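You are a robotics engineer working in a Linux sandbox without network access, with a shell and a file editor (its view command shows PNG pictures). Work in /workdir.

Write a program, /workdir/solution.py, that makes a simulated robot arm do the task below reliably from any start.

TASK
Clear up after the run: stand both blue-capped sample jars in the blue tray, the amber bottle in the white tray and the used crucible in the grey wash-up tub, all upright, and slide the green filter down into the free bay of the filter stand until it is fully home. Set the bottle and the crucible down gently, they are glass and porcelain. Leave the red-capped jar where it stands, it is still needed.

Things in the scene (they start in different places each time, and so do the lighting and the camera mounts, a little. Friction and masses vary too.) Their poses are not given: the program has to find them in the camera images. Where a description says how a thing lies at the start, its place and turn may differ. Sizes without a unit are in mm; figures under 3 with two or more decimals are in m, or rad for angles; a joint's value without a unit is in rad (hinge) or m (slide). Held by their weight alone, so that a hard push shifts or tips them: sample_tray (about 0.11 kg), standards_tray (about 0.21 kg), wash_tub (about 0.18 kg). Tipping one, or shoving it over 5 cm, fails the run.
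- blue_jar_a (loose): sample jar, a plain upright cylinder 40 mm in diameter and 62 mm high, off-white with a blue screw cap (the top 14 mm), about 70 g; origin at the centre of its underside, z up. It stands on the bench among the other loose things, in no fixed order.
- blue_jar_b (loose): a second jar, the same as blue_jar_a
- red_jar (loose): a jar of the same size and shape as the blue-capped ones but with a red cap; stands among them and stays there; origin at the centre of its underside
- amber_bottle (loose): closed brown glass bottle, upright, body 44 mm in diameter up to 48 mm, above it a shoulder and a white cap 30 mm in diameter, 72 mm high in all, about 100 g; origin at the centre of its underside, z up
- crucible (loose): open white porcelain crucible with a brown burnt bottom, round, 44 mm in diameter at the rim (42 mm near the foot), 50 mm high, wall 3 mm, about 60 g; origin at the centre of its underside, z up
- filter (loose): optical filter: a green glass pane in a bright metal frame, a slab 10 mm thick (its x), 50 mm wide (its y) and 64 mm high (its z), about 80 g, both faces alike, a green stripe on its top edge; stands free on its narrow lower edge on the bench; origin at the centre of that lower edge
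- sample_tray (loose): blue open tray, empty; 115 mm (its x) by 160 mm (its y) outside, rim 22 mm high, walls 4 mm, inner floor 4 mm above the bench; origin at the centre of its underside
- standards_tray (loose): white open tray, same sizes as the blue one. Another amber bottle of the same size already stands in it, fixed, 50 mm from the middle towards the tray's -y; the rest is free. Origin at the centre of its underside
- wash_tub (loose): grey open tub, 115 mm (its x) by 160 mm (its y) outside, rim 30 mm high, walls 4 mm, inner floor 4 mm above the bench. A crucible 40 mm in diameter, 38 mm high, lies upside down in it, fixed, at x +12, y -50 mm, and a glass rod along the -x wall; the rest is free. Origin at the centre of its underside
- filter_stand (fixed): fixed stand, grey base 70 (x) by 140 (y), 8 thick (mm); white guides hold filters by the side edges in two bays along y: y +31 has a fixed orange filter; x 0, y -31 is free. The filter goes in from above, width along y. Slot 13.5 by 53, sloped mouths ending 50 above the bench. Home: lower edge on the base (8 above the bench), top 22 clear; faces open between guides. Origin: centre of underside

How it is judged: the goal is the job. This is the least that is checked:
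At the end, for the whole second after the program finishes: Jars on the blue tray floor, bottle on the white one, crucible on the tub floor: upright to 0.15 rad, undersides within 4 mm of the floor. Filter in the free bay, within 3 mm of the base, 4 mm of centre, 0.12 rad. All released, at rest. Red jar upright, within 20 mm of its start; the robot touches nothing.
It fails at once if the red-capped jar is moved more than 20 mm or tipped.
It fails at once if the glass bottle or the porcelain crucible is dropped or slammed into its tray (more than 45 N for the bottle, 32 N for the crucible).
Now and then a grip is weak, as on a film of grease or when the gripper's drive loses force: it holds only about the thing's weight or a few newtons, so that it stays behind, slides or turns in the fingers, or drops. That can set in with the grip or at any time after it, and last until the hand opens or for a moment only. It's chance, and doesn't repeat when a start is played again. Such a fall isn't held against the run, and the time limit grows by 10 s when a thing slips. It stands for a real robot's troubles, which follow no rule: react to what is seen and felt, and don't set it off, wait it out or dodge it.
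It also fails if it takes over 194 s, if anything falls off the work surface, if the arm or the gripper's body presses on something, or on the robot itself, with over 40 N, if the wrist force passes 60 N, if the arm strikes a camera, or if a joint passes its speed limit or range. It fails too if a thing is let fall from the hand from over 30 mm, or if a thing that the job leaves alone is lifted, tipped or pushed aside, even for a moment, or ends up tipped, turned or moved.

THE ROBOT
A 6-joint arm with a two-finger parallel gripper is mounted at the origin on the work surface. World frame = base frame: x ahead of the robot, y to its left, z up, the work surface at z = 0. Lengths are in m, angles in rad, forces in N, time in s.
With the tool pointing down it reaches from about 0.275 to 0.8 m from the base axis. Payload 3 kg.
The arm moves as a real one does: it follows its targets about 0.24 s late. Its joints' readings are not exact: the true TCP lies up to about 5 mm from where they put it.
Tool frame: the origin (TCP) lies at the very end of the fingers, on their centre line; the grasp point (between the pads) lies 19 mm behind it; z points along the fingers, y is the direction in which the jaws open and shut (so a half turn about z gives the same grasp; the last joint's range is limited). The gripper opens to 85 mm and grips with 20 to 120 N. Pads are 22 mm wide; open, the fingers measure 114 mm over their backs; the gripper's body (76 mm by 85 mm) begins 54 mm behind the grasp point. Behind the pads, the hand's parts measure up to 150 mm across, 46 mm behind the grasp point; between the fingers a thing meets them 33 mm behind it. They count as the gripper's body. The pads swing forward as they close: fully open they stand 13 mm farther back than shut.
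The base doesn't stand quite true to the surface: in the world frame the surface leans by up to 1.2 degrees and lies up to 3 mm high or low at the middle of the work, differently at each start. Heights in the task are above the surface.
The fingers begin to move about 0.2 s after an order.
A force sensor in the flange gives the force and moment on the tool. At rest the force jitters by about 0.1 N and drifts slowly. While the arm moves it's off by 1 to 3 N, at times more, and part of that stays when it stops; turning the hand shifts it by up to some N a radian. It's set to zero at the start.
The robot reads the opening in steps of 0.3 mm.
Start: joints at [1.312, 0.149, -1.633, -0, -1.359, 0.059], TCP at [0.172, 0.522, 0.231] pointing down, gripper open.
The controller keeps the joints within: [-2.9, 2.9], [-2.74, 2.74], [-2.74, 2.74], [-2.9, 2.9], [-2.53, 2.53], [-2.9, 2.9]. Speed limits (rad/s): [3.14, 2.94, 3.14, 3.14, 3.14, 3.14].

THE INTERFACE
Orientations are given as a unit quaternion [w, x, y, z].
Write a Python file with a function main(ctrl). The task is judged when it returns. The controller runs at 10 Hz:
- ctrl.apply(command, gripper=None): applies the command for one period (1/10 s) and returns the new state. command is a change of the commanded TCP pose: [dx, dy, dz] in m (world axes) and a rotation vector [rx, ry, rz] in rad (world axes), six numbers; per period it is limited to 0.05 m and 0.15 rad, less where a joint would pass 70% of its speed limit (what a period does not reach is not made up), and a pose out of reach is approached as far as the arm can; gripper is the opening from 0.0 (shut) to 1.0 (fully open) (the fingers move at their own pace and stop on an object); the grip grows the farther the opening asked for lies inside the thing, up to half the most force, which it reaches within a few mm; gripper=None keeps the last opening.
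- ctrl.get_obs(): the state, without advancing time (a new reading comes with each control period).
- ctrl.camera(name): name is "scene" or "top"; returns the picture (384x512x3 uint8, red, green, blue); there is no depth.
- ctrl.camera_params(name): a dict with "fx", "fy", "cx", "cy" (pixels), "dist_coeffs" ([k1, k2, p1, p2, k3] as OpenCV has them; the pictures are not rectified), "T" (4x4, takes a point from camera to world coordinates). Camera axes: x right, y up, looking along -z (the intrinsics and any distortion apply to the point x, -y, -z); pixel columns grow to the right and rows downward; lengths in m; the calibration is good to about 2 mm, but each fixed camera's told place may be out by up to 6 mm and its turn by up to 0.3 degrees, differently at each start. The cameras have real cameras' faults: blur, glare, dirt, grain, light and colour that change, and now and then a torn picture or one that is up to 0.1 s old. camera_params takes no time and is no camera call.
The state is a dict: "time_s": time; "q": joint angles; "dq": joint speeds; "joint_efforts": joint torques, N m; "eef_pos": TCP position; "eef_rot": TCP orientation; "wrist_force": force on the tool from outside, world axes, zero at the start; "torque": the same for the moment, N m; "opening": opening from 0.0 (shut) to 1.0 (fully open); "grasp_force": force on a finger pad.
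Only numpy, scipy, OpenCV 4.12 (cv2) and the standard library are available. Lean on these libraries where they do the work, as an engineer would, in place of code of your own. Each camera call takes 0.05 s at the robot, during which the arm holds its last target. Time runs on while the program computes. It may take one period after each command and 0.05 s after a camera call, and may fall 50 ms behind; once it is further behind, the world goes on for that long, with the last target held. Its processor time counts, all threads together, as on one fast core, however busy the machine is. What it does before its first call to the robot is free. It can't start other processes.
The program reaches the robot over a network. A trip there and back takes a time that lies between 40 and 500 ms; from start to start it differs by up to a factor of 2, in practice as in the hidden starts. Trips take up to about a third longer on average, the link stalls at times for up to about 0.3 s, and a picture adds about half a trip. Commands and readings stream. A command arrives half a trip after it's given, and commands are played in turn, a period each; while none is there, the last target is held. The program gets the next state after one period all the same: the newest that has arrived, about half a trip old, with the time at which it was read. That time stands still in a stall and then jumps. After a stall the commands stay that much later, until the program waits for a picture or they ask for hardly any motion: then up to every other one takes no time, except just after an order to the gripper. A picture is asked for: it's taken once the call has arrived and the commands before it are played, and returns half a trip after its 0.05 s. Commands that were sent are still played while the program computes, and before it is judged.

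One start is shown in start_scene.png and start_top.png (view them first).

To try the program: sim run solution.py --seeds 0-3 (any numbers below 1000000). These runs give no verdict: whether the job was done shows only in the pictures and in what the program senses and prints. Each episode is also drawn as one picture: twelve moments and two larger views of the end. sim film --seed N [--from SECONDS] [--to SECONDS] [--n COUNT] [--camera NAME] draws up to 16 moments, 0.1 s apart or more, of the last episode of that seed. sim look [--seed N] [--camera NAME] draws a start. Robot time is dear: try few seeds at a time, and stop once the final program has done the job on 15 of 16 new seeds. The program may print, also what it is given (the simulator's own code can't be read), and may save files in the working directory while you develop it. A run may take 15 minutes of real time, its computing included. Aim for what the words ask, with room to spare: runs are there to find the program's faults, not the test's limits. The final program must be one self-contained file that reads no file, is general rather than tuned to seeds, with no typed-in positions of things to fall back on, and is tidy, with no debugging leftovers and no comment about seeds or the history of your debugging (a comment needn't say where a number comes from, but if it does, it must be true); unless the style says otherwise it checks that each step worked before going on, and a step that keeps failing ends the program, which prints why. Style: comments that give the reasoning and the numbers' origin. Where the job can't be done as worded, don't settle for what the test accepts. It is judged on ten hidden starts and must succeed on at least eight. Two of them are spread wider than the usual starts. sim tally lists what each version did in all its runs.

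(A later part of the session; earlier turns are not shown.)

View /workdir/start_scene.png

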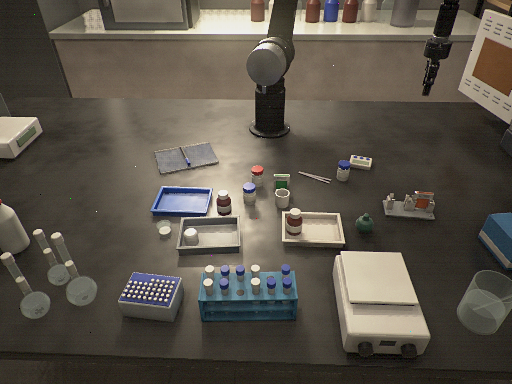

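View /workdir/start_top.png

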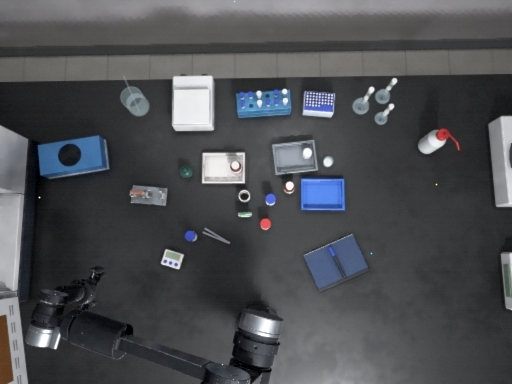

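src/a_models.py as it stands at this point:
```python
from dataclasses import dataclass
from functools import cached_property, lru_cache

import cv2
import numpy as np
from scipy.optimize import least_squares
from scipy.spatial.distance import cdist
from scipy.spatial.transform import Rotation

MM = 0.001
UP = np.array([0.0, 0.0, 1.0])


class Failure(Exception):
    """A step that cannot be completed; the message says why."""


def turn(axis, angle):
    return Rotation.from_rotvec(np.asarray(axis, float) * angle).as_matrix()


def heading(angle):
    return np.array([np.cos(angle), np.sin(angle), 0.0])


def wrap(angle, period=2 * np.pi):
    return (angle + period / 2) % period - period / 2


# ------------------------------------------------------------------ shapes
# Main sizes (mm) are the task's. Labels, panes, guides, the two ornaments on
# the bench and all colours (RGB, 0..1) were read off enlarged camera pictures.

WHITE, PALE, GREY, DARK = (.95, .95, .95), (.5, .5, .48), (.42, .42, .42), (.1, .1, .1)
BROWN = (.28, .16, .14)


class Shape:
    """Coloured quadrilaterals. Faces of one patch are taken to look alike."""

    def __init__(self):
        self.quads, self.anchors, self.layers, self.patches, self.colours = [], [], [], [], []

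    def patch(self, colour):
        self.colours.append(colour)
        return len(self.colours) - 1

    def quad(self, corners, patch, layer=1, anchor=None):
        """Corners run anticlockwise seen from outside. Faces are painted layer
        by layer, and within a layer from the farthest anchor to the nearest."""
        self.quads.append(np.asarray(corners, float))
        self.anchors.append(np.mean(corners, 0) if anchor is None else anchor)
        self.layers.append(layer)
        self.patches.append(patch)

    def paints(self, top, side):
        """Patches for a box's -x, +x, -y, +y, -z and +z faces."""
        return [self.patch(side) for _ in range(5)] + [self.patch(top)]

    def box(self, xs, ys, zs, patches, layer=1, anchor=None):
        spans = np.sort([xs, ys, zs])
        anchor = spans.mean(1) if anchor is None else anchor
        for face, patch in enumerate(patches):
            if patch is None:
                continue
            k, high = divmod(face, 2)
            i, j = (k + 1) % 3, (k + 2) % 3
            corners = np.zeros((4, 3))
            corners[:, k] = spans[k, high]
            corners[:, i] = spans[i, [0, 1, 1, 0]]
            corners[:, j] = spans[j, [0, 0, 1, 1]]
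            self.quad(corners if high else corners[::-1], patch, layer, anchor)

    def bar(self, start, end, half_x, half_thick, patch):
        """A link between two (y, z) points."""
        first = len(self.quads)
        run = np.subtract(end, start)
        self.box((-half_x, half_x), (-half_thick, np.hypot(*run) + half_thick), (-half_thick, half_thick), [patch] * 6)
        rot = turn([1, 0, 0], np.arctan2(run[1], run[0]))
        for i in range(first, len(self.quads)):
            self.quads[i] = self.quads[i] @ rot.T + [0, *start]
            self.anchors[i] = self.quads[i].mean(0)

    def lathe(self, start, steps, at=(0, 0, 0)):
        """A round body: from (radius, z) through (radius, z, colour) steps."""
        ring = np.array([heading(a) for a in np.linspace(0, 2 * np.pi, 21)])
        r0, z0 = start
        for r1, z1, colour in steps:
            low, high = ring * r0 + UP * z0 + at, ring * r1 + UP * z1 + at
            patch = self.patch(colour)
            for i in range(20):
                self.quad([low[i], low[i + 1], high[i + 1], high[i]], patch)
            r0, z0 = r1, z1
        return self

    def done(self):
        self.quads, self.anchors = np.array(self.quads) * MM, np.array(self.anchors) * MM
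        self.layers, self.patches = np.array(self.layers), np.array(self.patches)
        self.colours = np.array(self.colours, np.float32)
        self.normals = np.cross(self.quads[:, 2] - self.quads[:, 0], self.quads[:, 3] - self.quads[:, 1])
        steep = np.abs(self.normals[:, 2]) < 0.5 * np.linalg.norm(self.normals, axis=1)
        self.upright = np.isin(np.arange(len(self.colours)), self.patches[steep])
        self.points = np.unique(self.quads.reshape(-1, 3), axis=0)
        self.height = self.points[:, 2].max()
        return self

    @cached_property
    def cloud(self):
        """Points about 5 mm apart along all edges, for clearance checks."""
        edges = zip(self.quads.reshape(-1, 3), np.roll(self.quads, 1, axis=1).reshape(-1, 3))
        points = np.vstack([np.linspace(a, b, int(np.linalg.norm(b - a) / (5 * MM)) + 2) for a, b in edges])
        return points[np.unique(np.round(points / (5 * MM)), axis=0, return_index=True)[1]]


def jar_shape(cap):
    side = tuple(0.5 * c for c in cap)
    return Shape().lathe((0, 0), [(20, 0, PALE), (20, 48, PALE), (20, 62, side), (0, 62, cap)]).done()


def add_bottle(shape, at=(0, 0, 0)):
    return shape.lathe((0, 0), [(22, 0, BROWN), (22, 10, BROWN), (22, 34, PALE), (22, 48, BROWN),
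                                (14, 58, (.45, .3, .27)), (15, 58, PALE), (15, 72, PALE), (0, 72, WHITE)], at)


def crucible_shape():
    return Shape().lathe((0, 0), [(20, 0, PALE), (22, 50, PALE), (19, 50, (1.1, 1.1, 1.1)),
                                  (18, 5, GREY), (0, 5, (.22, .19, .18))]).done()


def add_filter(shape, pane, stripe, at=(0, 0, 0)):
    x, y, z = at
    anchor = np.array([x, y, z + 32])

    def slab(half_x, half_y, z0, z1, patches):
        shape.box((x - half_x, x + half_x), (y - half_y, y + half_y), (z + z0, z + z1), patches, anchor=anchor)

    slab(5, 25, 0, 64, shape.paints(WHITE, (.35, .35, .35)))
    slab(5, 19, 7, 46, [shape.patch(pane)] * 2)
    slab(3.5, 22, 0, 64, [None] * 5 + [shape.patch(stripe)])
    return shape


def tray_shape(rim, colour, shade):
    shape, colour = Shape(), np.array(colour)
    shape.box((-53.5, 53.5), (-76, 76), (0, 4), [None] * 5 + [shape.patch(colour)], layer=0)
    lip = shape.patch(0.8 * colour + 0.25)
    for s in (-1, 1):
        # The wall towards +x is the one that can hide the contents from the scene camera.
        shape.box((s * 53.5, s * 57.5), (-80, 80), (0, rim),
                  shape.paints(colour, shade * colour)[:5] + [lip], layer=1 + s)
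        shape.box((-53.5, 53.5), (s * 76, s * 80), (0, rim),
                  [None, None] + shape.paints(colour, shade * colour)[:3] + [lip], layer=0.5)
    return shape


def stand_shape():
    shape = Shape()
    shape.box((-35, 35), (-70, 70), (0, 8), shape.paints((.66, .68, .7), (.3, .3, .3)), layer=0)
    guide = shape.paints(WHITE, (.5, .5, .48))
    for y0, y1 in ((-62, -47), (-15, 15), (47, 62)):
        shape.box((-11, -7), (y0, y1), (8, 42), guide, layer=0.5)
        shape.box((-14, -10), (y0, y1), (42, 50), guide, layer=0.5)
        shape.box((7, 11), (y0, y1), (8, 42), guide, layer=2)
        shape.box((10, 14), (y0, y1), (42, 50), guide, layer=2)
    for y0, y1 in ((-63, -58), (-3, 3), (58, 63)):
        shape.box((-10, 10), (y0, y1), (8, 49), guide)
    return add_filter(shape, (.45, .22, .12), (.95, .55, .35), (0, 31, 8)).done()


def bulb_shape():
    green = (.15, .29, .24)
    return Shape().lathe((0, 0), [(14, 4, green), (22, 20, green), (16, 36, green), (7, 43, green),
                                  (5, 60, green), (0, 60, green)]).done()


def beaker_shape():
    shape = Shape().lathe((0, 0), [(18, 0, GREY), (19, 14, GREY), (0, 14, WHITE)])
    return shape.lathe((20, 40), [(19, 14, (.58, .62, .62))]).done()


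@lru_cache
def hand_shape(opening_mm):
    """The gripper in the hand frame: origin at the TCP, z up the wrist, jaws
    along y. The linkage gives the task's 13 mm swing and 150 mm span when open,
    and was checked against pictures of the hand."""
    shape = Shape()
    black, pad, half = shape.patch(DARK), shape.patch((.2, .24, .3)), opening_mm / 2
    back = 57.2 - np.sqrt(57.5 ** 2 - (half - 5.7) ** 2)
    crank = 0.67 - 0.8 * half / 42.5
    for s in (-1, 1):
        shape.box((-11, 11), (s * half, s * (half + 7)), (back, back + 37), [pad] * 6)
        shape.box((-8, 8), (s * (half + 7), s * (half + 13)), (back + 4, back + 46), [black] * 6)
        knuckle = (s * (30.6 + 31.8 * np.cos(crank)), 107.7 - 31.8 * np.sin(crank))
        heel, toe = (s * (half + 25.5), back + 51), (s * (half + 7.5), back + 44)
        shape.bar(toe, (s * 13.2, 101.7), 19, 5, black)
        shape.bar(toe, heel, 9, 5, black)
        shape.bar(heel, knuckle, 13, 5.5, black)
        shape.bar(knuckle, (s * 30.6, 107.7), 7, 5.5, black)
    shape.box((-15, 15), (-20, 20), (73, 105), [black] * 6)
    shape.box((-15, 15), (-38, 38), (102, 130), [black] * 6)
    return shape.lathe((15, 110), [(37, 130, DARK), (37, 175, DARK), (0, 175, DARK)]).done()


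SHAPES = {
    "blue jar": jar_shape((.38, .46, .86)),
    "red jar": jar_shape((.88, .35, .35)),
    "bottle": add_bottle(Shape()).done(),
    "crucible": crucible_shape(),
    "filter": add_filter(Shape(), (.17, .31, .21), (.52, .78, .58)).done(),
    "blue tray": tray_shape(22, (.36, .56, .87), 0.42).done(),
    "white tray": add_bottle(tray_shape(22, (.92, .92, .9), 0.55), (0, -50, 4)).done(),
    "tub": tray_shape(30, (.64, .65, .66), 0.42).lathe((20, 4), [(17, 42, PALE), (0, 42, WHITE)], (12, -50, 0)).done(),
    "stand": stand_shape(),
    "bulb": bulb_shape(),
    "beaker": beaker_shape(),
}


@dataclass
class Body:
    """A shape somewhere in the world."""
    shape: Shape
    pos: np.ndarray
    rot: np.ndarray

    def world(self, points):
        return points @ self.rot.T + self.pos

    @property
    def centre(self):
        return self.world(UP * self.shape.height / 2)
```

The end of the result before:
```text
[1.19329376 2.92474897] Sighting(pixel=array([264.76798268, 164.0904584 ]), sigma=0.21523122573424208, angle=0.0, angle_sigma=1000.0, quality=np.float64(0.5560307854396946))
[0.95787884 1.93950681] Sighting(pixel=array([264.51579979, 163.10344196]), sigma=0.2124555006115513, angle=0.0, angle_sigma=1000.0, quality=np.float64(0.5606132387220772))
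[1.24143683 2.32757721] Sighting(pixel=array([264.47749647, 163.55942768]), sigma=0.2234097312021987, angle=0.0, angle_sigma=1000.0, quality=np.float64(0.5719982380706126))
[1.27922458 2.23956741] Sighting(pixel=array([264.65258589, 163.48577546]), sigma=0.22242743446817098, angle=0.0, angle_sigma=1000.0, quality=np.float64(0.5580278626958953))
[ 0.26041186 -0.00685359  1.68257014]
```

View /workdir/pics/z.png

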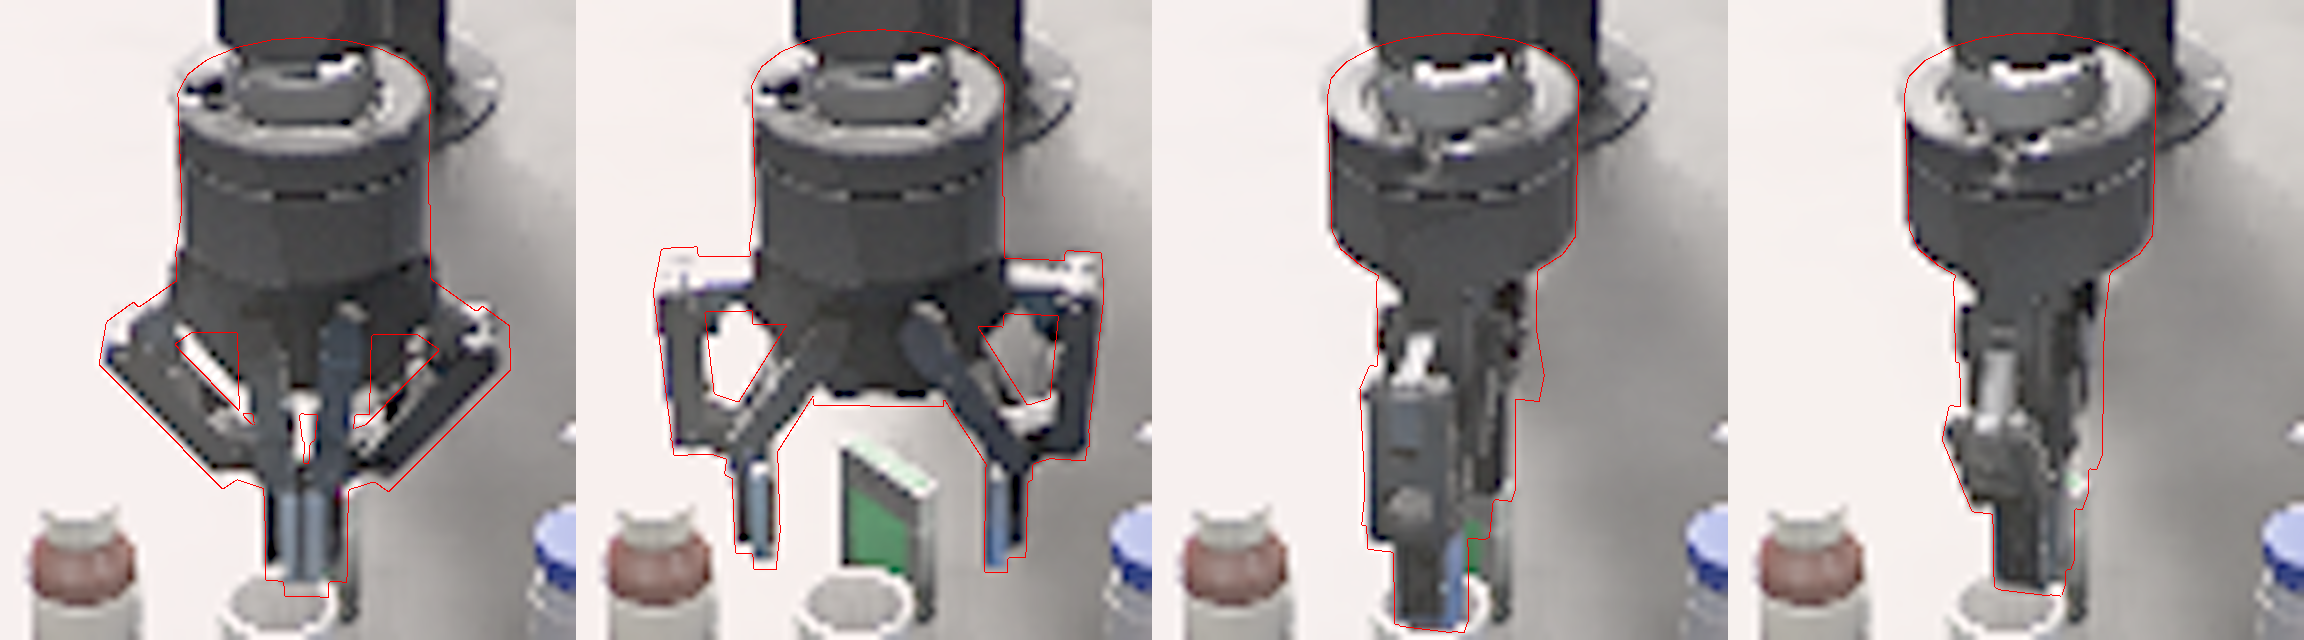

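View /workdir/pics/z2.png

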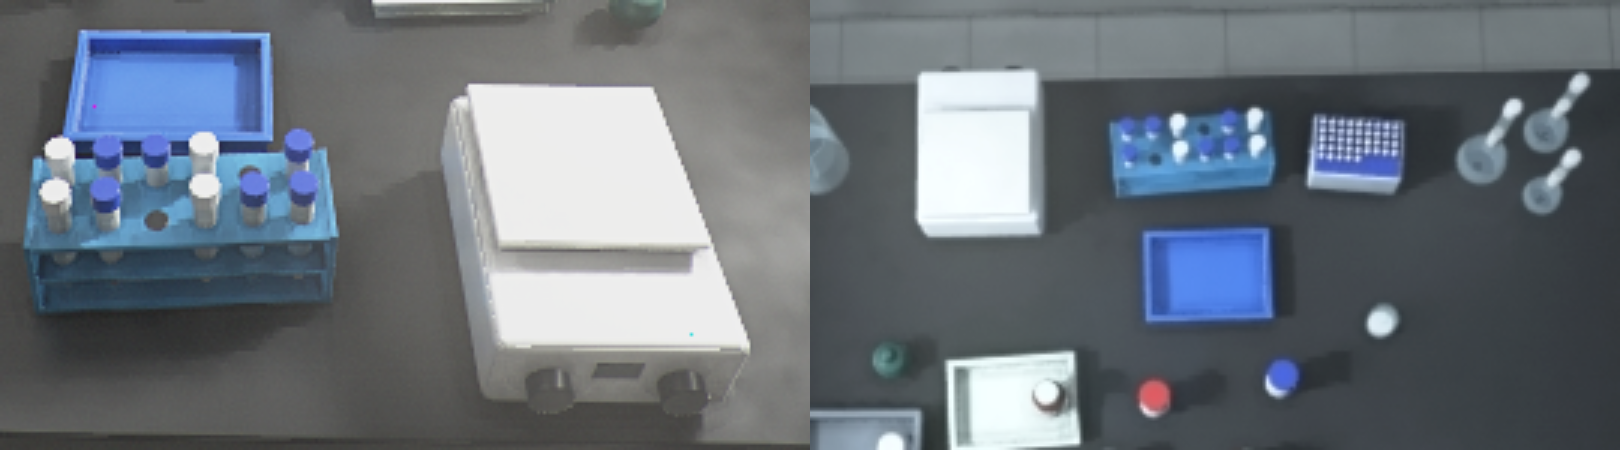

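```bash
cd /workdir; python3 - <<'E'
s=open('src/a_models.py').read()
s=s.replace('''    return shape.lathe((15, 110), [(37, 130, DARK), (37, 175, DARK), (0, 175, DARK)]).done()
''','''    shiny = shape.patch(GREY)  # faces that look up mirror the lamps
    shape.lathe((15, 110), [(37, 130, DARK), (37, 172, DARK), (0, 172, GREY)]).done()
    shape.patches[(shape.patches == black) & (shape.normals[:, 2] > 0.5 * np.linalg.norm(shape.normals, axis=1))] = shiny
    return shape
''')
open('src/a_models.py','w').write(s)
E
cat > src/d_arm.py <<'E'
# --------------------------------------------------------------------- arm

PERIOD = 0.1
FULL_OPENING = 85 * MM
TOOL_TO_HAND = np.diag([1.0, -1.0, -1.0])


class Slip(Exception):
    """The thing has left the fingers."""


def hand_rot(pose):
    """A pose is [x, y, z, yaw, pitch about the jaw axis, lean about x, lean about y]."""
    return turn([pose[5], pose[6], 0], 1.0) @ turn(UP, pose[3]) @ turn([0, 1, 0], pose[4])


def raised(pose, z):
    return np.r_[pose[:2], z, pose[3:]]


class Arm:
    def __init__(self, ctrl):
        self.ctrl, self.state = ctrl, ctrl.get_obs()
        self.pose = np.r_[self.tcp, np.arctan2(self.rot[1, 0], self.rot[0, 0]), 0, 0, 0]
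        self.sent_rot = self.rot
        self.asked = FULL_OPENING
        self.holding = False
        self.forces = [self.force]

    @property
    def tcp(self):
        return np.array(self.state["eef_pos"], float)

    @property
    def rot(self):
        return Rotation.from_quat(np.roll(self.state["eef_rot"], -1)).as_matrix() @ TOOL_TO_HAND

    @property
    def force(self):
        return np.array(self.state["wrist_force"], float)

    @property
    def opening(self):
        return self.state["opening"] * FULL_OPENING

    @property
    def resting_force(self):
        """The sensor's offset changes with every move, so it is read anew at each stop."""
        return np.median(self.forces[-4:], axis=0)

    def step(self, pose=None, opening=None):
        pose = self.pose if pose is None else np.array(pose, float)
        rot = hand_rot(pose)
        command = np.r_[pose[:3] - self.pose[:3], Rotation.from_matrix(rot @ self.sent_rot.T).as_rotvec()]
        if opening is not None:
            self.asked = opening
        self.state = self.ctrl.apply(command, None if opening is None else float(np.clip(opening / FULL_OPENING, 0, 1)))
        self.pose, self.sent_rot = pose, rot
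        self.forces.append(self.force)
        # Fingers that have reached the opening asked for have nothing between them.
        if self.holding and self.opening < self.asked + 1.5 * MM and self.state["grasp_force"] < 1:
            self.holding = False
            raise Slip

    def move(self, *poses, speed=0.3, opening=None, guard=None):
        """Straight lines through the poses with the corners rounded. Turning at
        1 rad/s and moving at 0.3 m/s keeps every joint under the controller's
        limit, beyond which it would drop part of a command. Returns False if
        the force changes by more than `guard` on the way."""
        path, rest = [self.pose], self.resting_force
        for pose in poses:
            change = pose - path[-1]
            seconds = max(np.linalg.norm(change[:3]) / speed, abs(change[3]) + 1.5 * abs(change[4]), PERIOD)
            path += list(np.linspace(path[-1], pose, int(np.ceil(seconds / PERIOD)) + 1)[1:])
        path = np.array(2 * path[:1] + path[1:] + 2 * path[-1:])
        for pose in (path[:-2] + path[1:-1] + path[2:]) / 3:
            self.step(pose, opening)
            opening = None
            if guard and np.linalg.norm(self.force - rest) > guard:
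                self.step(raised(self.pose, min(self.tcp[2] + 5 * MM, self.pose[2] + 45 * MM)))
                return False
        return True

    def settle(self, guard=None):
        """Wait until fresh readings show the arm at rest, then count from where it is."""
        still, rest = 0, self.resting_force
        for waited in range(30):
            time, tcp = self.state["time_s"], self.tcp
            self.step()
            if guard and np.linalg.norm(self.force - rest) > guard:
                self.step(raised(self.pose, min(self.tcp[2] + 5 * MM, self.pose[2] + 45 * MM)))
                return False
            if self.state["time_s"] > time:
                calm = np.linalg.norm(self.tcp - tcp) < 0.5 * MM and np.abs(self.state["dq"]).max() < 0.02
                arrived = np.linalg.norm(self.tcp - self.pose[:3]) < 2 * MM or waited > 12
                still = still + 1 if calm and arrived else 0
                if still >= 2 and waited >= 3:
                    break
        self.pose = np.r_[self.tcp, self.pose[3:]]
        if Rotation.from_matrix(self.rot @ self.sent_rot.T).magnitude() > 0.02:
            self.sent_rot = self.rot  # part of a turn was dropped: the next step makes it up
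        return True

    def set_fingers(self, opening, speed):
        for value in np.linspace(self.asked, opening, int(abs(opening - self.asked) / speed / PERIOD) + 2)[1:]:
            self.step(opening=value)

    def await_fingers(self):
        """They start 0.2 s after the order, and the reading comes later still."""
        for waited in range(20):
            time, opening = self.state["time_s"], self.opening
            self.step()
            done = abs(self.opening - self.asked) < 1.5 * MM or self.state["grasp_force"] > 1
            if waited >= 3 and done and self.state["time_s"] > time and abs(self.opening - opening) < 0.4 * MM:
                return

    def creep(self, lowest, lead):
        """One step down, to at most `lead` below the last position read. Contact
        stiffness is about 10 N/mm, so this bounds the force however late the
        readings are; with the usual 0.4 s of delay the speed is lead / 0.4 s."""
        return max(self.pose[2] - lead / 3, min(self.tcp[2] - lead, self.pose[2]), lowest)

    def touch_down(self, lowest, lead):
        """Lower until the held thing stands; `lead` maps a height to the lead
        allowed there. Returns whether contact was felt above `lowest`."""
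        rest = self.resting_force[2]
        for _ in range(200):
            self.step(raised(self.pose, self.creep(lowest, lead(self.tcp[2]))))
            # Creeping disturbs the sensor by under 1 N, and the thing's weight is 1 N at most.
            if self.force[2] - rest > 3:
                self.step(raised(self.pose, self.tcp[2]))
                return True
            if self.tcp[2] < lowest + 0.7 * MM:
                break
        return False


E
cat > src/e_task.py <<'E'
# -------------------------------------------------------------------- task

@dataclass
class Recipe:
    home: str
    width: float    # between the pads
    depth: float    # of the fingertips above the thing's underside
    lead: float     # for the last of the way down; see Arm.creep


# Depths put the pads on the upper part, above the centre of mass, and keep the top under the
# palm (52 mm behind the fingertips). The filter's leaves the fingertips above the guides when home.
RECIPES = {
    "blue jar": Recipe("blue tray", 40 * MM, 27 * MM, 2.0 * MM),
    "bottle": Recipe("white tray", 44 * MM, 28 * MM, 1.9 * MM),
    "crucible": Recipe("tub", 43 * MM, 24 * MM, 1.5 * MM),
    "filter": Recipe("stand", 10 * MM, 43 * MM, 1.5 * MM),
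}
BAY = np.array([0, -31, 8]) * MM
MOUTH = 42 * MM          # the guides' tops above the bay's floor
TRAVEL_HEIGHT = 0.11     # of the empty fingertips; the tallest thing is 76 mm
RELEASE_GAP = 14 * MM
REACH = 0.77             # beyond this the bench holds equipment that is not surveyed


@dataclass
class Grip:
    """How a thing sits in the hand."""
    hold: int            # its centre in the hand frame, as an index into World.spots
    rot: np.ndarray      # its turn in the hand frame
    width: float


class Job:
    def __init__(self, ctrl):
        self.ctrl = ctrl
        self.scene, self.top = Camera(ctrl.camera_params("scene")), Camera(ctrl.camera_params("top"))
        self.world = World([self.scene, self.top])
        self.arm = Arm(ctrl)

    def say(self, text):
        print(f"{self.arm.state['time_s']:6.1f} s  {text}")

    def picture(self, camera, count=3):
        return camera.develop([self.ctrl.camera("top" if camera is self.top else "scene") for _ in range(count)])

    # ---- geometry

    def pose_for(self, tcp, yaw, pitch=0.0):
        """The pose to command for a true TCP, square to the bench. Of the two
        yaws that give the same grasp, take the nearer one that joint 6 allows."""
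        azimuth = np.arctan2(tcp[1], tcp[0])
        options = [(yaw + k * np.pi, pitch * (-1) ** k) for k in range(-3, 4) if abs(yaw + k * np.pi - azimuth) < 2.0]
        yaw, pitch = min(options, key=lambda option: abs(option[0] - self.arm.pose[3]))
        return np.r_[tcp - self.world.arm_error(tcp), yaw, pitch, self.world.errors[14], -self.world.errors[13]]

    def pose_holding(self, grip, centre, yaw, pitch=0.0):
        """The pose, with exactly this yaw, that puts the held thing's centre at `centre`."""
        pose = self.pose_for(centre, yaw, pitch)
        pose[:3] -= hand_rot(pose) @ self.world.spots[grip.hold]
        return pose

    def obstacles(self, but, near, radius=0.2):
        points = np.vstack([b.world(b.shape.cloud) for b in self.world.bodies(but)])
        keep = (points[:, 2] - self.world.bench(points) > 12 * MM) & (np.linalg.norm(points[:, :2] - near[:2], axis=1) < radius)
        return points[keep]

    @staticmethod
    def clearance(points, obstacles):
        """The least gap while `points` come straight down among the obstacles."""
        gap = REACH + 0.03 - points[:, 0].max()
        if len(obstacles):
            points = points[points[:, 2] < obstacles[:, 2].max() + 30 * MM]
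            if len(points):
                above = np.maximum(points[:, 2:] - obstacles[:, 2], 0)
                gap = min(gap, np.sqrt((cdist(points[:, :2], obstacles[:, :2], "sqeuclidean") + above ** 2).min()))
        return gap

    def hand_clearance(self, pose, opening, obstacles):
        cloud = hand_shape(round(opening / MM)).cloud[::2]
        return self.clearance(cloud @ hand_rot(pose).T + pose[:3] + self.world.arm_error(pose[:3]), obstacles)

    def hand_body(self):
        tcp = self.arm.tcp
        return Body(hand_shape(round(self.arm.opening / MM)), tcp + self.world.arm_error(tcp), self.arm.rot)

    def plan_grasp(self, thing):
        """(clearance, pose, opening) of the roomiest grasp on an upright thing."""
        recipe, body = RECIPES[thing.name], self.world.body(thing)
        tcp = body.world(UP * recipe.depth)
        obstacles = self.obstacles(thing, tcp, 0.11)
        yaws = [thing.yaw + np.pi / 2] if thing.name == "filter" else np.arange(12) * np.pi / 12
        options = []
        for yaw in yaws:
            pose = self.pose_for(tcp, yaw)
            for spare in (26 * MM, 16 * MM):
                gap = min(self.hand_clearance(pose, recipe.width + spare, obstacles), spare / 2)
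                # Depth along x is what the cameras know least well, and the jaws forgive most in their own direction.
                merit = gap + 2 * MM * abs(np.sin(yaw)) - 0.5 * MM * abs(pose[3] - self.arm.pose[3])
                options.append((merit, gap, pose, recipe.width + spare))
        return max(options, key=lambda option: option[0])[1:]

    def plan_place(self, thing, grip):
        """The pose at which the thing stands on its tray's floor with room for it and the opening fingers."""
        tray = self.world.find(RECIPES[thing.name].home)
        frame = self.world.body(tray)
        obstacles = self.obstacles(thing, frame.pos, 0.18)
        outline = thing.shape.cloud[::4]
        # The first jar leaves room for the second. The jaws take turns along and across the tray,
        # as each release tells the cameras' error in the jaws' direction.
        first_jar = thing.name == "blue jar" and not any(self.is_home(t) for t in self.world.things
                                                         if t.name == thing.name and t is not thing)
        wanted_y = -32 * MM if first_jar else 32 * MM
        wanted_yaw = tray.yaw + (0 if first_jar or thing.name == "bottle" else np.pi / 2)
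        spots = []
        for x in (0, -12 * MM, 12 * MM):
            for y in np.array([-44, -32, -16, 0, 16, 32, 44]) * MM:
                foot = frame.world(np.array([x, y, TRAY_FLOOR]))
                room = min(self.clearance(outline + foot, obstacles), 16 * MM)
                spots.append((room - 0.1 * np.hypot(x, y - wanted_y), foot))
        options = []
        for room, foot in sorted(spots, key=lambda spot: -spot[0])[:3]:
            for swing in np.arange(-2, 4) * np.pi / 6:
                pose = self.pose_holding(grip, foot + frame.rot[:, 2] * thing.shape.height / 2, wanted_yaw + swing)
                gap = min(self.hand_clearance(pose, grip.width + RELEASE_GAP, obstacles), 12 * MM)
                options.append((room + gap - 2 * MM * abs(swing), pose))
        return max(options, key=lambda option: option[0])[1]

    def is_home(self, thing):
        home = self.world.find(RECIPES[thing.name].home)
        offset = (self.world.spots[thing.spot] - self.world.spots[home.spot]) @ home.rot
        if thing.rot[2, 2] < 0.9:
            return False
        if thing.name == "filter":
            return np.linalg.norm(offset[:2] - BAY[:2]) < 6 * MM
        return bool((np.abs(offset[:2]) < np.array([38, 60]) * MM).all())

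    # ---- motions

    def go_over(self, pose, opening, height=TRAVEL_HEIGHT):
        """With an empty hand: up, across, and stop above the pose."""
        arm, z = self.arm, self.world.bench(pose) + height
        via = [raised(arm.pose, z)] if arm.pose[2] < z - 5 * MM else []
        if via:
            arm.move(*via, speed=0.2)
        arm.move(raised(pose, z), opening=opening)

    def sight_hand(self, pose, opening):
        """Before the first grasp, see where the scene camera puts the hand; it
        shows best with the jaws across the line of sight."""
        self.go_over(self.pose_for(pose[:3], 0.0), opening, 0.12)
        self.arm.settle()
        image, hand = self.picture(self.scene), self.hand_body()
        starts = [Body(hand.shape, hand.pos + UP * dz, hand.rot) for dz in (-6 * MM, 6 * MM)]
        seen = max((refine(self.scene, image, start, self.world.bodies(), steps=8) for start in starts),
                   key=lambda sighting: sighting.quality)
        spot = self.world.add_spot(hand.centre, 3 * [30 * MM])
        hold = self.world.add_spot(UP * hand.shape.height / 2, [0.7 * MM, 0.7 * MM, 2 * MM])
        self.world.add_sighting(self.scene, spot, seen)
        self.world.add_hold(spot, hold, self.arm.tcp, self.arm.rot, 3 * [0.5 * MM])
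        self.world.solve()
        self.say(f"DBG hand {seen.pixel - self.scene.project(hand.centre)} q {seen.quality:.2f}")

    def grasp(self, thing, pose, opening, width):
        """Returns the grip, or None with the hand open again if it is not a sound one."""
        arm, world = self.arm, self.world
        self.go_over(pose, opening)
        arm.settle()
        top = world.body(thing).world(thing.shape.points)[:, 2].max()
        arm.move(raised(pose, min(top + 12 * MM, arm.pose[2])), speed=0.15)
        if not (arm.move(pose, speed=0.06, guard=10) and arm.settle(guard=10)):
            self.say(f"the fingers met something on the way down to the {thing.name}")
            return None
        # Close slowly, so that the thing is eased to the middle, and rise with the last squeeze:
        # under load the pads swing 1.5 mm forward and would press it into the bench.
        arm.set_fingers(width + 1 * MM, speed=0.05)
        arm.step(opening=max(width - 9 * MM, 0))
        arm.step(raised(arm.pose, arm.pose[2] + 1 * MM))
        arm.await_fingers()
        self.say(f"DBG grip {arm.opening / MM:.1f} mm {arm.state['grasp_force']:.0f} N {arm.force - arm.forces[-15]}")
        if abs(arm.opening - width + 1 * MM) > 4 * MM or arm.state["grasp_force"] < 20:
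            self.say(f"poor grip on the {thing.name}: {arm.opening / MM:.0f} mm, {arm.state['grasp_force']:.0f} N")
            self.open_hand(opening)
            return None
        arm.holding = True
        hand, body = self.hand_body(), world.body(thing)
        hold = world.add_spot((body.centre - hand.pos) @ hand.rot * [1, 0, 1], [10 * MM, 0.3 * MM, 10 * MM])
        # Closing pushes the thing along the jaws' direction, so that says nothing of where it stood.
        world.add_hold(thing.spot, hold, arm.tcp, arm.rot, [0.7 * MM, 1.0, 0.8 * MM])
        return Grip(hold, hand.rot.T @ body.rot, width)

    def open_hand(self, opening):
        self.arm.holding = False
        self.arm.step(opening=opening)
        self.arm.await_fingers()

    def carry(self, thing, goal, hang):
        """To above `goal` on a low route that keeps away from the other things,
        the red jar above all, in case this one falls. `hang` is how far it reaches below the TCP."""
        world, start = self.world, self.arm.pose
        points = self.obstacles(thing, start, 2.0)[::3]
        heights = points[:, 2] - world.bench(points)
        red = world.spots[world.find("red jar").spot, :2]
        middle, run = (start[:2] + goal[:2]) / 2, goal[:2] - start[:2]
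        side = np.array([-run[1], run[0]]) / max(np.linalg.norm(run), MM)
        routes = []
        for along, aside in [(0, 0)] + [(a, s) for a in (-0.3, 0, 0.3) for s in (-0.16, -0.08, 0.08, 0.16)]:
            via = middle + along * run + aside * side
            if aside and not 0.34 < np.linalg.norm(via) < 0.7:
                continue
            track = np.vstack([np.linspace(start[:2], via, 25), np.linspace(via, goal[:2], 25)])
            distance = cdist(track, points[:, :2]).min(0)
            # The thing itself sweeps 45 mm to each side, lag included; the hand's knuckles 90 mm.
            height = max(heights[distance < 48 * MM].max(initial=0) + 22 * MM + hang,
                         heights[distance < 90 * MM].max(initial=0) - 10 * MM, 35 * MM + hang)
            length = np.linalg.norm(np.diff(track, axis=0), axis=1).sum()
            routes.append((length + 3 * height + 6 * max(0.1 - np.linalg.norm(track - red, axis=1).min(), 0), height, via))
        _, height, via = min(routes, key=lambda route: route[0])
        share = np.linalg.norm(via - start[:2]) / (np.linalg.norm(via - start[:2]) + np.linalg.norm(via - goal[:2]) + 1e-9)
        via = np.r_[via, 0, (start + share * (goal - start))[3:]]
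        poses = [raised(pose, world.bench(pose) + height) for pose in (start, via, goal)]
        self.arm.move(poses[0], speed=0.1)
        self.arm.move(poses[1], raised(goal, max(poses[2][2], goal[2])), speed=0.2)
        self.arm.settle()

    def set_down(self, thing, grip, pose, floor):
        """Lower by feel and let go. Returns whether the thing touched where it was due to."""
        arm, world, recipe = self.arm, self.world, RECIPES[thing.name]
        # Had it slid in the fingers it could hang up to 22 mm lower, so the care starts that high.
        arm.move(raised(pose, pose[2] + 24 * MM), speed=0.1)
        arm.settle()
        fast = 3.5 * MM if thing.name == "blue jar" else recipe.lead
        felt = arm.touch_down(pose[2] - 7 * MM, lambda z: fast if z > pose[2] + 8 * MM else recipe.lead)
        tcp, hand = arm.tcp, self.hand_body()
        sound = felt and abs(tcp[2] - pose[2]) < 4.5 * MM and arm.state["grasp_force"] > 20
        self.say(f"DBG touch {felt} {(tcp[2] - pose[2]) / MM:.1f} mm grip {arm.opening / MM:.1f} {arm.state['grasp_force']:.0f}")
        self.open_hand(grip.width + RELEASE_GAP)
        rot = world.lean.T @ hand.rot @ grip.rot
        world.put(thing, hand.world(world.spots[grip.hold]), turn(UP, np.arctan2(rot[1, 0], rot[0, 0])), floor)
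        if sound:
            world.add_hold(thing.spot, grip.hold, tcp, hand.rot, [1.0 * MM, 0.5 * MM, 0.6 * MM])
        arm.move(raised(arm.pose, world.bench(tcp) + TRAVEL_HEIGHT + 20 * MM), speed=0.2)
        return sound

    def place(self, thing, grip):
        pose = self.plan_place(thing, grip)
        self.carry(thing, pose, thing.shape.height / 2 - self.world.spots[grip.hold, 2])
        if not self.set_down(thing, grip, pose, TRAY_FLOOR):
            return False
        # The hand knows where it left the thing: seeing it there calibrates the camera.
        for _ in range(3):
            self.arm.step()
        expected = self.scene.project(self.world.body(thing).centre)
        seen, = self.world.measure(thing, [(self.scene, self.picture(self.scene))])
        self.world.solve()
        self.say(f"DBG placed {seen.pixel - expected} sig {seen.sigma:.2f} q {seen.quality:.2f} -> {seen.pixel - self.scene.project(self.world.body(thing).centre)} err {self.world.errors[12:] / MM}")
        return np.linalg.norm(seen.pixel - expected) < 3

    # ---- the filter

    def sight_held_filter(self, thing, grip):
        """See how the filter hangs, face on to the scene camera and just above the stand."""
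        world, arm = self.world, self.arm
        image, hand = self.picture(self.scene, 4), self.hand_body()
        centre, axis = hand.world(world.spots[grip.hold]), hand.rot[:, 1]
        others = world.bodies(but=thing) + [hand]
        fits = []
        for slid, turned in ((0, 0), (9 * MM, 0), (0, -0.25), (0, 0.25)):
            rot = turn(axis, turned) @ hand.rot @ grip.rot
            pos = hand.pos + turn(axis, turned) @ (centre - hand.pos) - UP * slid - rot[:, 2] * thing.shape.height / 2
            seen = refine(self.scene, image, Body(thing.shape, pos, rot), others, axis, steps=8)
            fits.append((seen.quality, turned + seen.angle, seen))
            if len(fits) == 1 and abs(seen.angle) < 0.05 and np.linalg.norm(seen.pixel - self.scene.project(centre)) < 1.2:
                break
        _, angle, seen = max(fits, key=lambda fit: fit[0])
        self.say(f"DBG held {seen.pixel - self.scene.project(centre)} ang {angle:.3f} sig {seen.sigma:.2f} {[(round(f[0], 2), round(f[1], 2)) for f in fits]}")
        if abs(angle) > 0.06 or np.linalg.norm(seen.pixel - self.scene.project(centre)) > 2:
            self.say("the filter has moved in the fingers")
            grip.hold = world.add_spot(world.spots[grip.hold], [20 * MM, 0.3 * MM, 20 * MM])
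            grip.rot = turn([0, 1, 0], angle) @ grip.rot
        spot = world.add_spot(centre - UP * world.bench(centre), 3 * [30 * MM])
        world.add_sighting(self.scene, spot, seen)
        world.add_hold(spot, grip.hold, arm.tcp, arm.rot, 3 * [0.3 * MM])
        world.solve()

    def seated_pose(self, thing, grip):
        """The pose that has the filter, as it sits in the hand, fully home."""
        stand = self.world.find("stand")
        centre = self.world.body(stand).world(BAY + UP * thing.shape.height / 2)
        pose = self.pose_for(centre, stand.yaw + np.pi / 2)
        pose[4] = -np.arctan2(grip.rot[0, 2], grip.rot[2, 2])
        pose[:3] -= hand_rot(pose) @ self.world.spots[grip.hold]
        return pose

    def slide_in(self, home):
        """Lower the filter, giving way sideways to the sloped mouths and the
        guides. Returns how far above `home` it came to a stop."""
        arm = self.arm
        rest, stuck, best = arm.resting_force, 0, np.inf
        for _ in range(250):
            force, height = arm.force - rest, arm.tcp[2] - home[2]
            pose = arm.pose.copy()
            sideways = np.linalg.norm(force[:2])
            if sideways > 1.0:  # below that it is the sensor's own noise
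                pose[:2] += force[:2] / sideways * min(0.08 * MM * (sideways - 0.7), 0.4 * MM)
            if force[2] < 5:
                in_guides = 7 * MM < height < MOUTH - 12 * MM
                pose[2] = arm.creep(home[2] - 5 * MM, (3.2 if in_guides else 1.8) * MM)
            elif force[2] > 12:
                pose[2] += 0.2 * MM
            arm.step(pose)
            stuck = 0 if height < best - 0.4 * MM else stuck + 1
            best = height if stuck == 0 else best
            if (height < 4 * MM and force[2] > 5 and stuck >= 3) or height < -4.3 * MM or stuck > 20:
                break
        self.say(f"DBG slide h {height / MM:.1f} f {force} moved {(arm.pose - home)[:2] / MM}")
        return height

    def insert(self, thing, grip):
        arm, world = self.arm, self.world
        home = self.seated_pose(thing, grip)
        hover = raised(home, home[2] + MOUTH + 28 * MM)
        self.carry(thing, hover, thing.shape.height / 2 - world.spots[grip.hold, 2])
        arm.move(hover, speed=0.1)
        arm.settle()
        stand = world.find("stand")
        # If the mouths do not catch it, try beside the estimate, first along x where that is weakest.
        for attempt, shift in enumerate([(0, 0), (4, 0), (-4, 0), (0, 4), (0, -4), (8, 0), (-8, 0)]):
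            if attempt % 3 == 0:
                self.sight_held_filter(thing, grip)
            home = self.seated_pose(thing, grip)
            home[:2] += stand.rot[:2, :2] @ shift * MM
            arm.move(raised(home, arm.pose[2]), raised(home, home[2] + MOUTH + 5 * MM), speed=0.06)
            arm.settle()
            height = self.slide_in(home)
            if height < 4 * MM:
                break
            self.say(f"the filter stopped {height / MM:.0f} mm short of home")
            arm.move(raised(arm.pose, home[2] + MOUTH + (28 if attempt % 3 == 2 else 6) * MM), speed=0.05)
            arm.settle()
        else:
            raise Failure("the filter will not go into the bay")
        arm.step(raised(arm.pose, arm.tcp[2]))
        self.open_hand(grip.width + RELEASE_GAP)
        world.put(thing, world.body(stand).world(BAY), stand.rot, BAY[2])
        arm.move(raised(arm.pose, world.bench(home) + TRAVEL_HEIGHT + 20 * MM), speed=0.15)
        return True

    # ---- finding things again

    def stand_back(self, xy):
        """Swing the arm to the side, out of both cameras' way."""
        azimuth = np.arctan2(self.arm.pose[1], self.arm.pose[0])
        side = 1.2 * np.sign(azimuth if xy is None or abs(xy[1]) < 0.15 else -xy[1])
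        pose = self.pose_for(0.42 * heading(side) + UP * 0.2, side)
        arcs = [np.r_[0.45 * heading(a)[:2], 0.2, self.arm.pose[3], 0, pose[5:]] for a in [0.3 * side] if a * azimuth < -0.1]
        self.arm.move(raised(self.arm.pose, max(self.arm.pose[2], 0.13)), speed=0.2)
        self.arm.move(*arcs, pose)
        self.arm.settle()
        return [self.picture(camera) for camera in self.world.cameras]

    def relocate(self, thing, xy):
        images = self.stand_back(xy)
        world = self.world
        DUMP(self, thing, xy, images)
        yaws = np.arange(10) * np.pi / 10 if thing.name == "filter" else [0.0]
        others = [t for t in world.things if t is not thing and t.name not in FIXTURES]
        allowed = lambda grid: np.all([world.footprint_distance(t, grid) > 12 * MM for t in others], axis=0)
        score, rot, places = world.search(images, thing, [turn(UP, a) for a in yaws], xy[:2] - 0.12, (80, 80), 1, allowed)
        self.say(f"DBG relocate {score:.2f} {np.mean(places, 0) - xy[:2]}")
        if score < 0.5:
            raise Failure(f"lost the {thing.name}")
        world.put(thing, np.mean(places, 0), rot)
        world.measure(thing, list(zip(world.cameras, images)), places)
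        world.solve()

    # ---- the whole job

    def put_away(self, thing):
        for _ in range(5):
            _, pose, opening = self.plan_grasp(thing)
            try:
                grip = self.grasp(thing, pose, opening, RECIPES[thing.name].width)
                if grip and (self.insert if thing.name == "filter" else self.place)(thing, grip):
                    self.say(f"the {thing.name} is put away")
                    return
            except Slip:
                self.say(f"the {thing.name} slipped out of the fingers")
                self.open_hand(RECIPES[thing.name].width + RELEASE_GAP)
            self.relocate(thing, self.arm.tcp)
            if self.is_home(thing):
                return
        raise Failure(f"five tries have not put the {thing.name} away")

    def run(self):
        world = self.world
        world.survey([self.picture(camera, 5) for camera in world.cameras])
        waiting = [t for t in world.things if t.name in RECIPES]

        def priority(thing):
            """Things with room around them first, which makes room for the rest, and near ones
            before far ones. The filter goes last, when the calibration is at its best."""
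            gap = min(self.plan_grasp(thing)[0], 8 * MM)
            return (gap - 8 * MM * (thing.name == "filter")
                    - 0.002 * np.linalg.norm(world.point(thing.spot) - self.arm.pose[:3]))

        first = max(waiting, key=priority)
        before = world.point(first.spot) - world.arm_error(world.point(first.spot))
        self.sight_hand(*self.plan_grasp(first)[1:])
        sp = first.spot
        mid = world.point(sp) - world.arm_error(world.point(sp))
        while waiting:
            thing = max(waiting, key=priority)
            self.say(f"DBG next {thing.name} gap {self.plan_grasp(thing)[0] / MM:.0f}")
            self.put_away(thing)
            waiting.remove(thing)
        end = world.point(sp) - world.arm_error(world.point(sp))
        self.say(f"DBG first err raw {(before - end) / MM} after hand {(mid - end) / MM}")
        DUMP(self, None, None, self.stand_back(None))


def main(ctrl):
    cv2.setNumThreads(1)
    try:
        Job(ctrl).run()
    except Failure as failure:
        print("Stopped:", failure)
E
cat > src/z_dev.py <<'E'


import pickle, time as _t, os
np.set_printoptions(precision=2, suppress=True, linewidth=200)
_ID = '%d_%d' % (_t.time() % 1e6, int.from_bytes(os.urandom(2), 'big'))
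_D = {'log': [], 'dumps': [], 'pics': []}
def DUMP(job, thing, xy, images):
    w = job.world
    _D['dumps'].append(dict(t=job.arm.state['time_s'], thing=None if thing is None else w.things.index(thing), xy=xy, images=images,
        errors=w.errors.copy(), spots=w.spots.copy(), things=[(t.name, t.spot, t.rot) for t in w.things],
        exp=[(c.exposure, c.bench_levels) for c in w.cameras]))
class _Spy:
    def __init__(s, c): s.c = c; s.t = 0
    def __getattr__(s, n): return getattr(s.c, n)
    def apply(s, cmd, g=None):
        o = s.c.apply(cmd, g); s.t = o['time_s']
        _D['log'].append([o['time_s'], *(np.array(o['eef_pos']) * 1000), *o['wrist_force'], o['opening'] * 85, o['grasp_force'], *(np.array(cmd[:3]) * 1000), *o['q']])
        return o
    def camera(s, n):
        im = s.c.camera(n); _D['pics'].append((s.t, n, im)); return im
_main = main
def main(ctrl):
    print('id', _ID)
    _D['params'] = [ctrl.camera_params(n) for n in ('scene', 'top')]
    try: _main(_Spy(ctrl))
    finally: pickle.dump(_D, open('data/r_%s.pkl' % _ID, 'wb'))
E
cat > mk.sh <<'E'
cat src/{a_models,b_vision,c_world,d_arm,e_task,z_dev}.py > dev.py
E
bash mk.sh; time sim run dev.py --seeds 0-1
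```

```text
seed 0: ran (116.96 s, 5.83 s of it while the program computed)
  peaks (forces smoothed over 0.04 s; joint_speed as a share of its limit): {'wrist_N': 34.19, 'joint_speed': 0.47}
  printed:
    id 214001_56577
      10.5 s  DBG hand [ 0.34 -0.04] q 0.40
      10.5 s  DBG next bottle gap 13
      17.2 s  DBG grip 41.9 mm 56 N [-5.73 -0.54 30.85]
      27.8 s  DBG touch True 1.7 mm grip 42.4 35
      29.4 s  DBG placed [ 0.49 -1.24] sig 0.23 q 0.74 -> [-0.   -0.14] err [ 2.1  -0.68 13.89 -0.58 -0.03 -0.61 -0.1  -0.06 -0.08]
      29.4 s  the bottle is put away
      29.4 s  DBG next crucible gap 13
      35.5 s  DBG grip 41.6 mm 58 N [-2.46  0.56 33.92]
      45.8 s  DBG touch True 5.3 mm grip 40.9 66
      51.1 s  DBG relocate 0.63 [0. 0.]
      51.1 s  DBG next blue jar gap 13
      58.8 s  DBG grip 38.3 mm 58 N [-0.8   0.74 15.19]
      67.0 s  DBG touch True 0.2 mm grip 38.3 61
      68.6 s  DBG placed [ 0.02 -0.46] sig 0.25 q 0.72 -> [ 0.   -0.05] err [ 2.36  4.21 13.29 -0.58  0.33 -0.74 -0.18  0.71  0.02]
      68.6 s  the blue jar is put away
      68.6 s  DBG next blue jar gap 13
      75.1 s  DBG grip 38.3 mm 58 N [-1.78  0.13 18.57]
      84.9 s  DBG touch True -0.6 mm grip 38.3 61
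      86.5 s  DBG placed [-0.18 -0.14] sig 0.25 q 0.73 -> [-0.02 -0.04] err [ 2.37  4.39 12.78 -0.72  0.53 -0.81 -0.58  0.6   0.64]
      86.5 s  the blue jar is put away
      86.5 s  DBG next filter gap 13
      92.1 s  DBG grip 8.6 mm 63 N [ 0.25  0.4  11.38]
      98.2 s  DBG held [-0.03 -0.46] ang 0.005 sig 0.37 [(np.float64(0.68), np.float64(0.0))]
     108.6 s  DBG slide h 0.8 f [-2.37  1.34 15.6 ] moved [-0.35 -0.53]
     110.1 s  the filter is put away
     110.1 s  DBG first err raw [-4.34  3.12 -1.73] after hand [-4.27  0.75 -1.86]
seed 1: ran (108.66 s, 5.64 s of it while the program computed)
  peaks (forces smoothed over 0.04 s; joint_speed as a share of its limit): {'wrist_N': 35.17, 'joint_speed': 0.43}
  printed:
    id 214001_52477
       9.9 s  DBG hand [ 0.24 -0.31] q 0.51
       9.9 s  DBG next blue jar gap 13
      16.4 s  DBG grip 38.3 mm 57 N [-2.8  -1.19 24.25]
      25.8 s  DBG touch True -0.7 mm grip 38.3 60
      27.4 s  DBG placed [ 1.89 -0.51] sig 0.23 q 0.68 -> [0.12 0.01] err [ -1.01 -13.68  -0.49  -1.58   1.49   0.03  -0.06   4.99   0.93]
      27.4 s  the blue jar is put away
      27.4 s  DBG next blue jar gap 13
      33.8 s  DBG grip 38.3 mm 58 N [-1.72  0.91 18.81]
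      41.8 s  DBG touch True -0.2 mm grip 38.3 60
      43.4 s  DBG placed [-0.22 -0.2 ] sig 0.23 q 0.69 -> [-0.03 -0.04] err [ -1.03 -13.64  -0.53  -1.9    1.54  -0.04  -0.34   4.43   1.17]
      43.4 s  the blue jar is put away
      43.4 s  DBG next bottle gap 13
      49.4 s  DBG grip 41.9 mm 56 N [-6.95  1.65 34.18]
      59.5 s  DBG touch True 0.0 mm grip 41.6 62
      61.1 s  DBG placed [ 0.18 -0.91] sig 0.23 q 0.69 -> [-0.01 -0.17] err [ -0.7  -14.33  -0.15  -2.44   2.48  -0.36   1.78   2.64   0.72]
      61.1 s  the bottle is put away
      61.1 s  DBG next crucible gap 13
      67.1 s  DBG grip 42.1 mm 57 N [-2.87 -0.63 32.96]
      79.2 s  DBG touch True 0.0 mm grip 41.9 61
      80.9 s  DBG placed [0.28 0.1 ] sig 0.23 q 0.62 -> [0.03 0.03] err [ -0.65 -14.34  -0.16  -2.47   2.23  -0.35   2.38   2.56   0.65]
      80.9 s  the crucible is put away
      80.9 s  DBG next filter gap 13
      87.7 s  DBG grip 8.6 mm 62 N [ 0.54 -0.4   5.78]
      92.4 s  DBG held [ 0.01 -0.01] ang 0.007 sig 0.23 [(np.float64(0.58), np.float64(0.01))]
     102.5 s  DBG slide h 0.6 f [-0.72  1.72  8.03] moved [-0.71 -0.04]
     104.0 s  the filter is put away
     104.0 s  DBG first err raw [-4.65  3.48 -0.48] after hand [-4.09  1.73 -1.21]
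seed 0 drawn, picture: /workdir/pics/film_28_0.png
seed 1 drawn, picture: /workdir/pics/film_28_1.png
2 run

real	1m13.441s
user	0m0.015s
sys	0m0.011s
```

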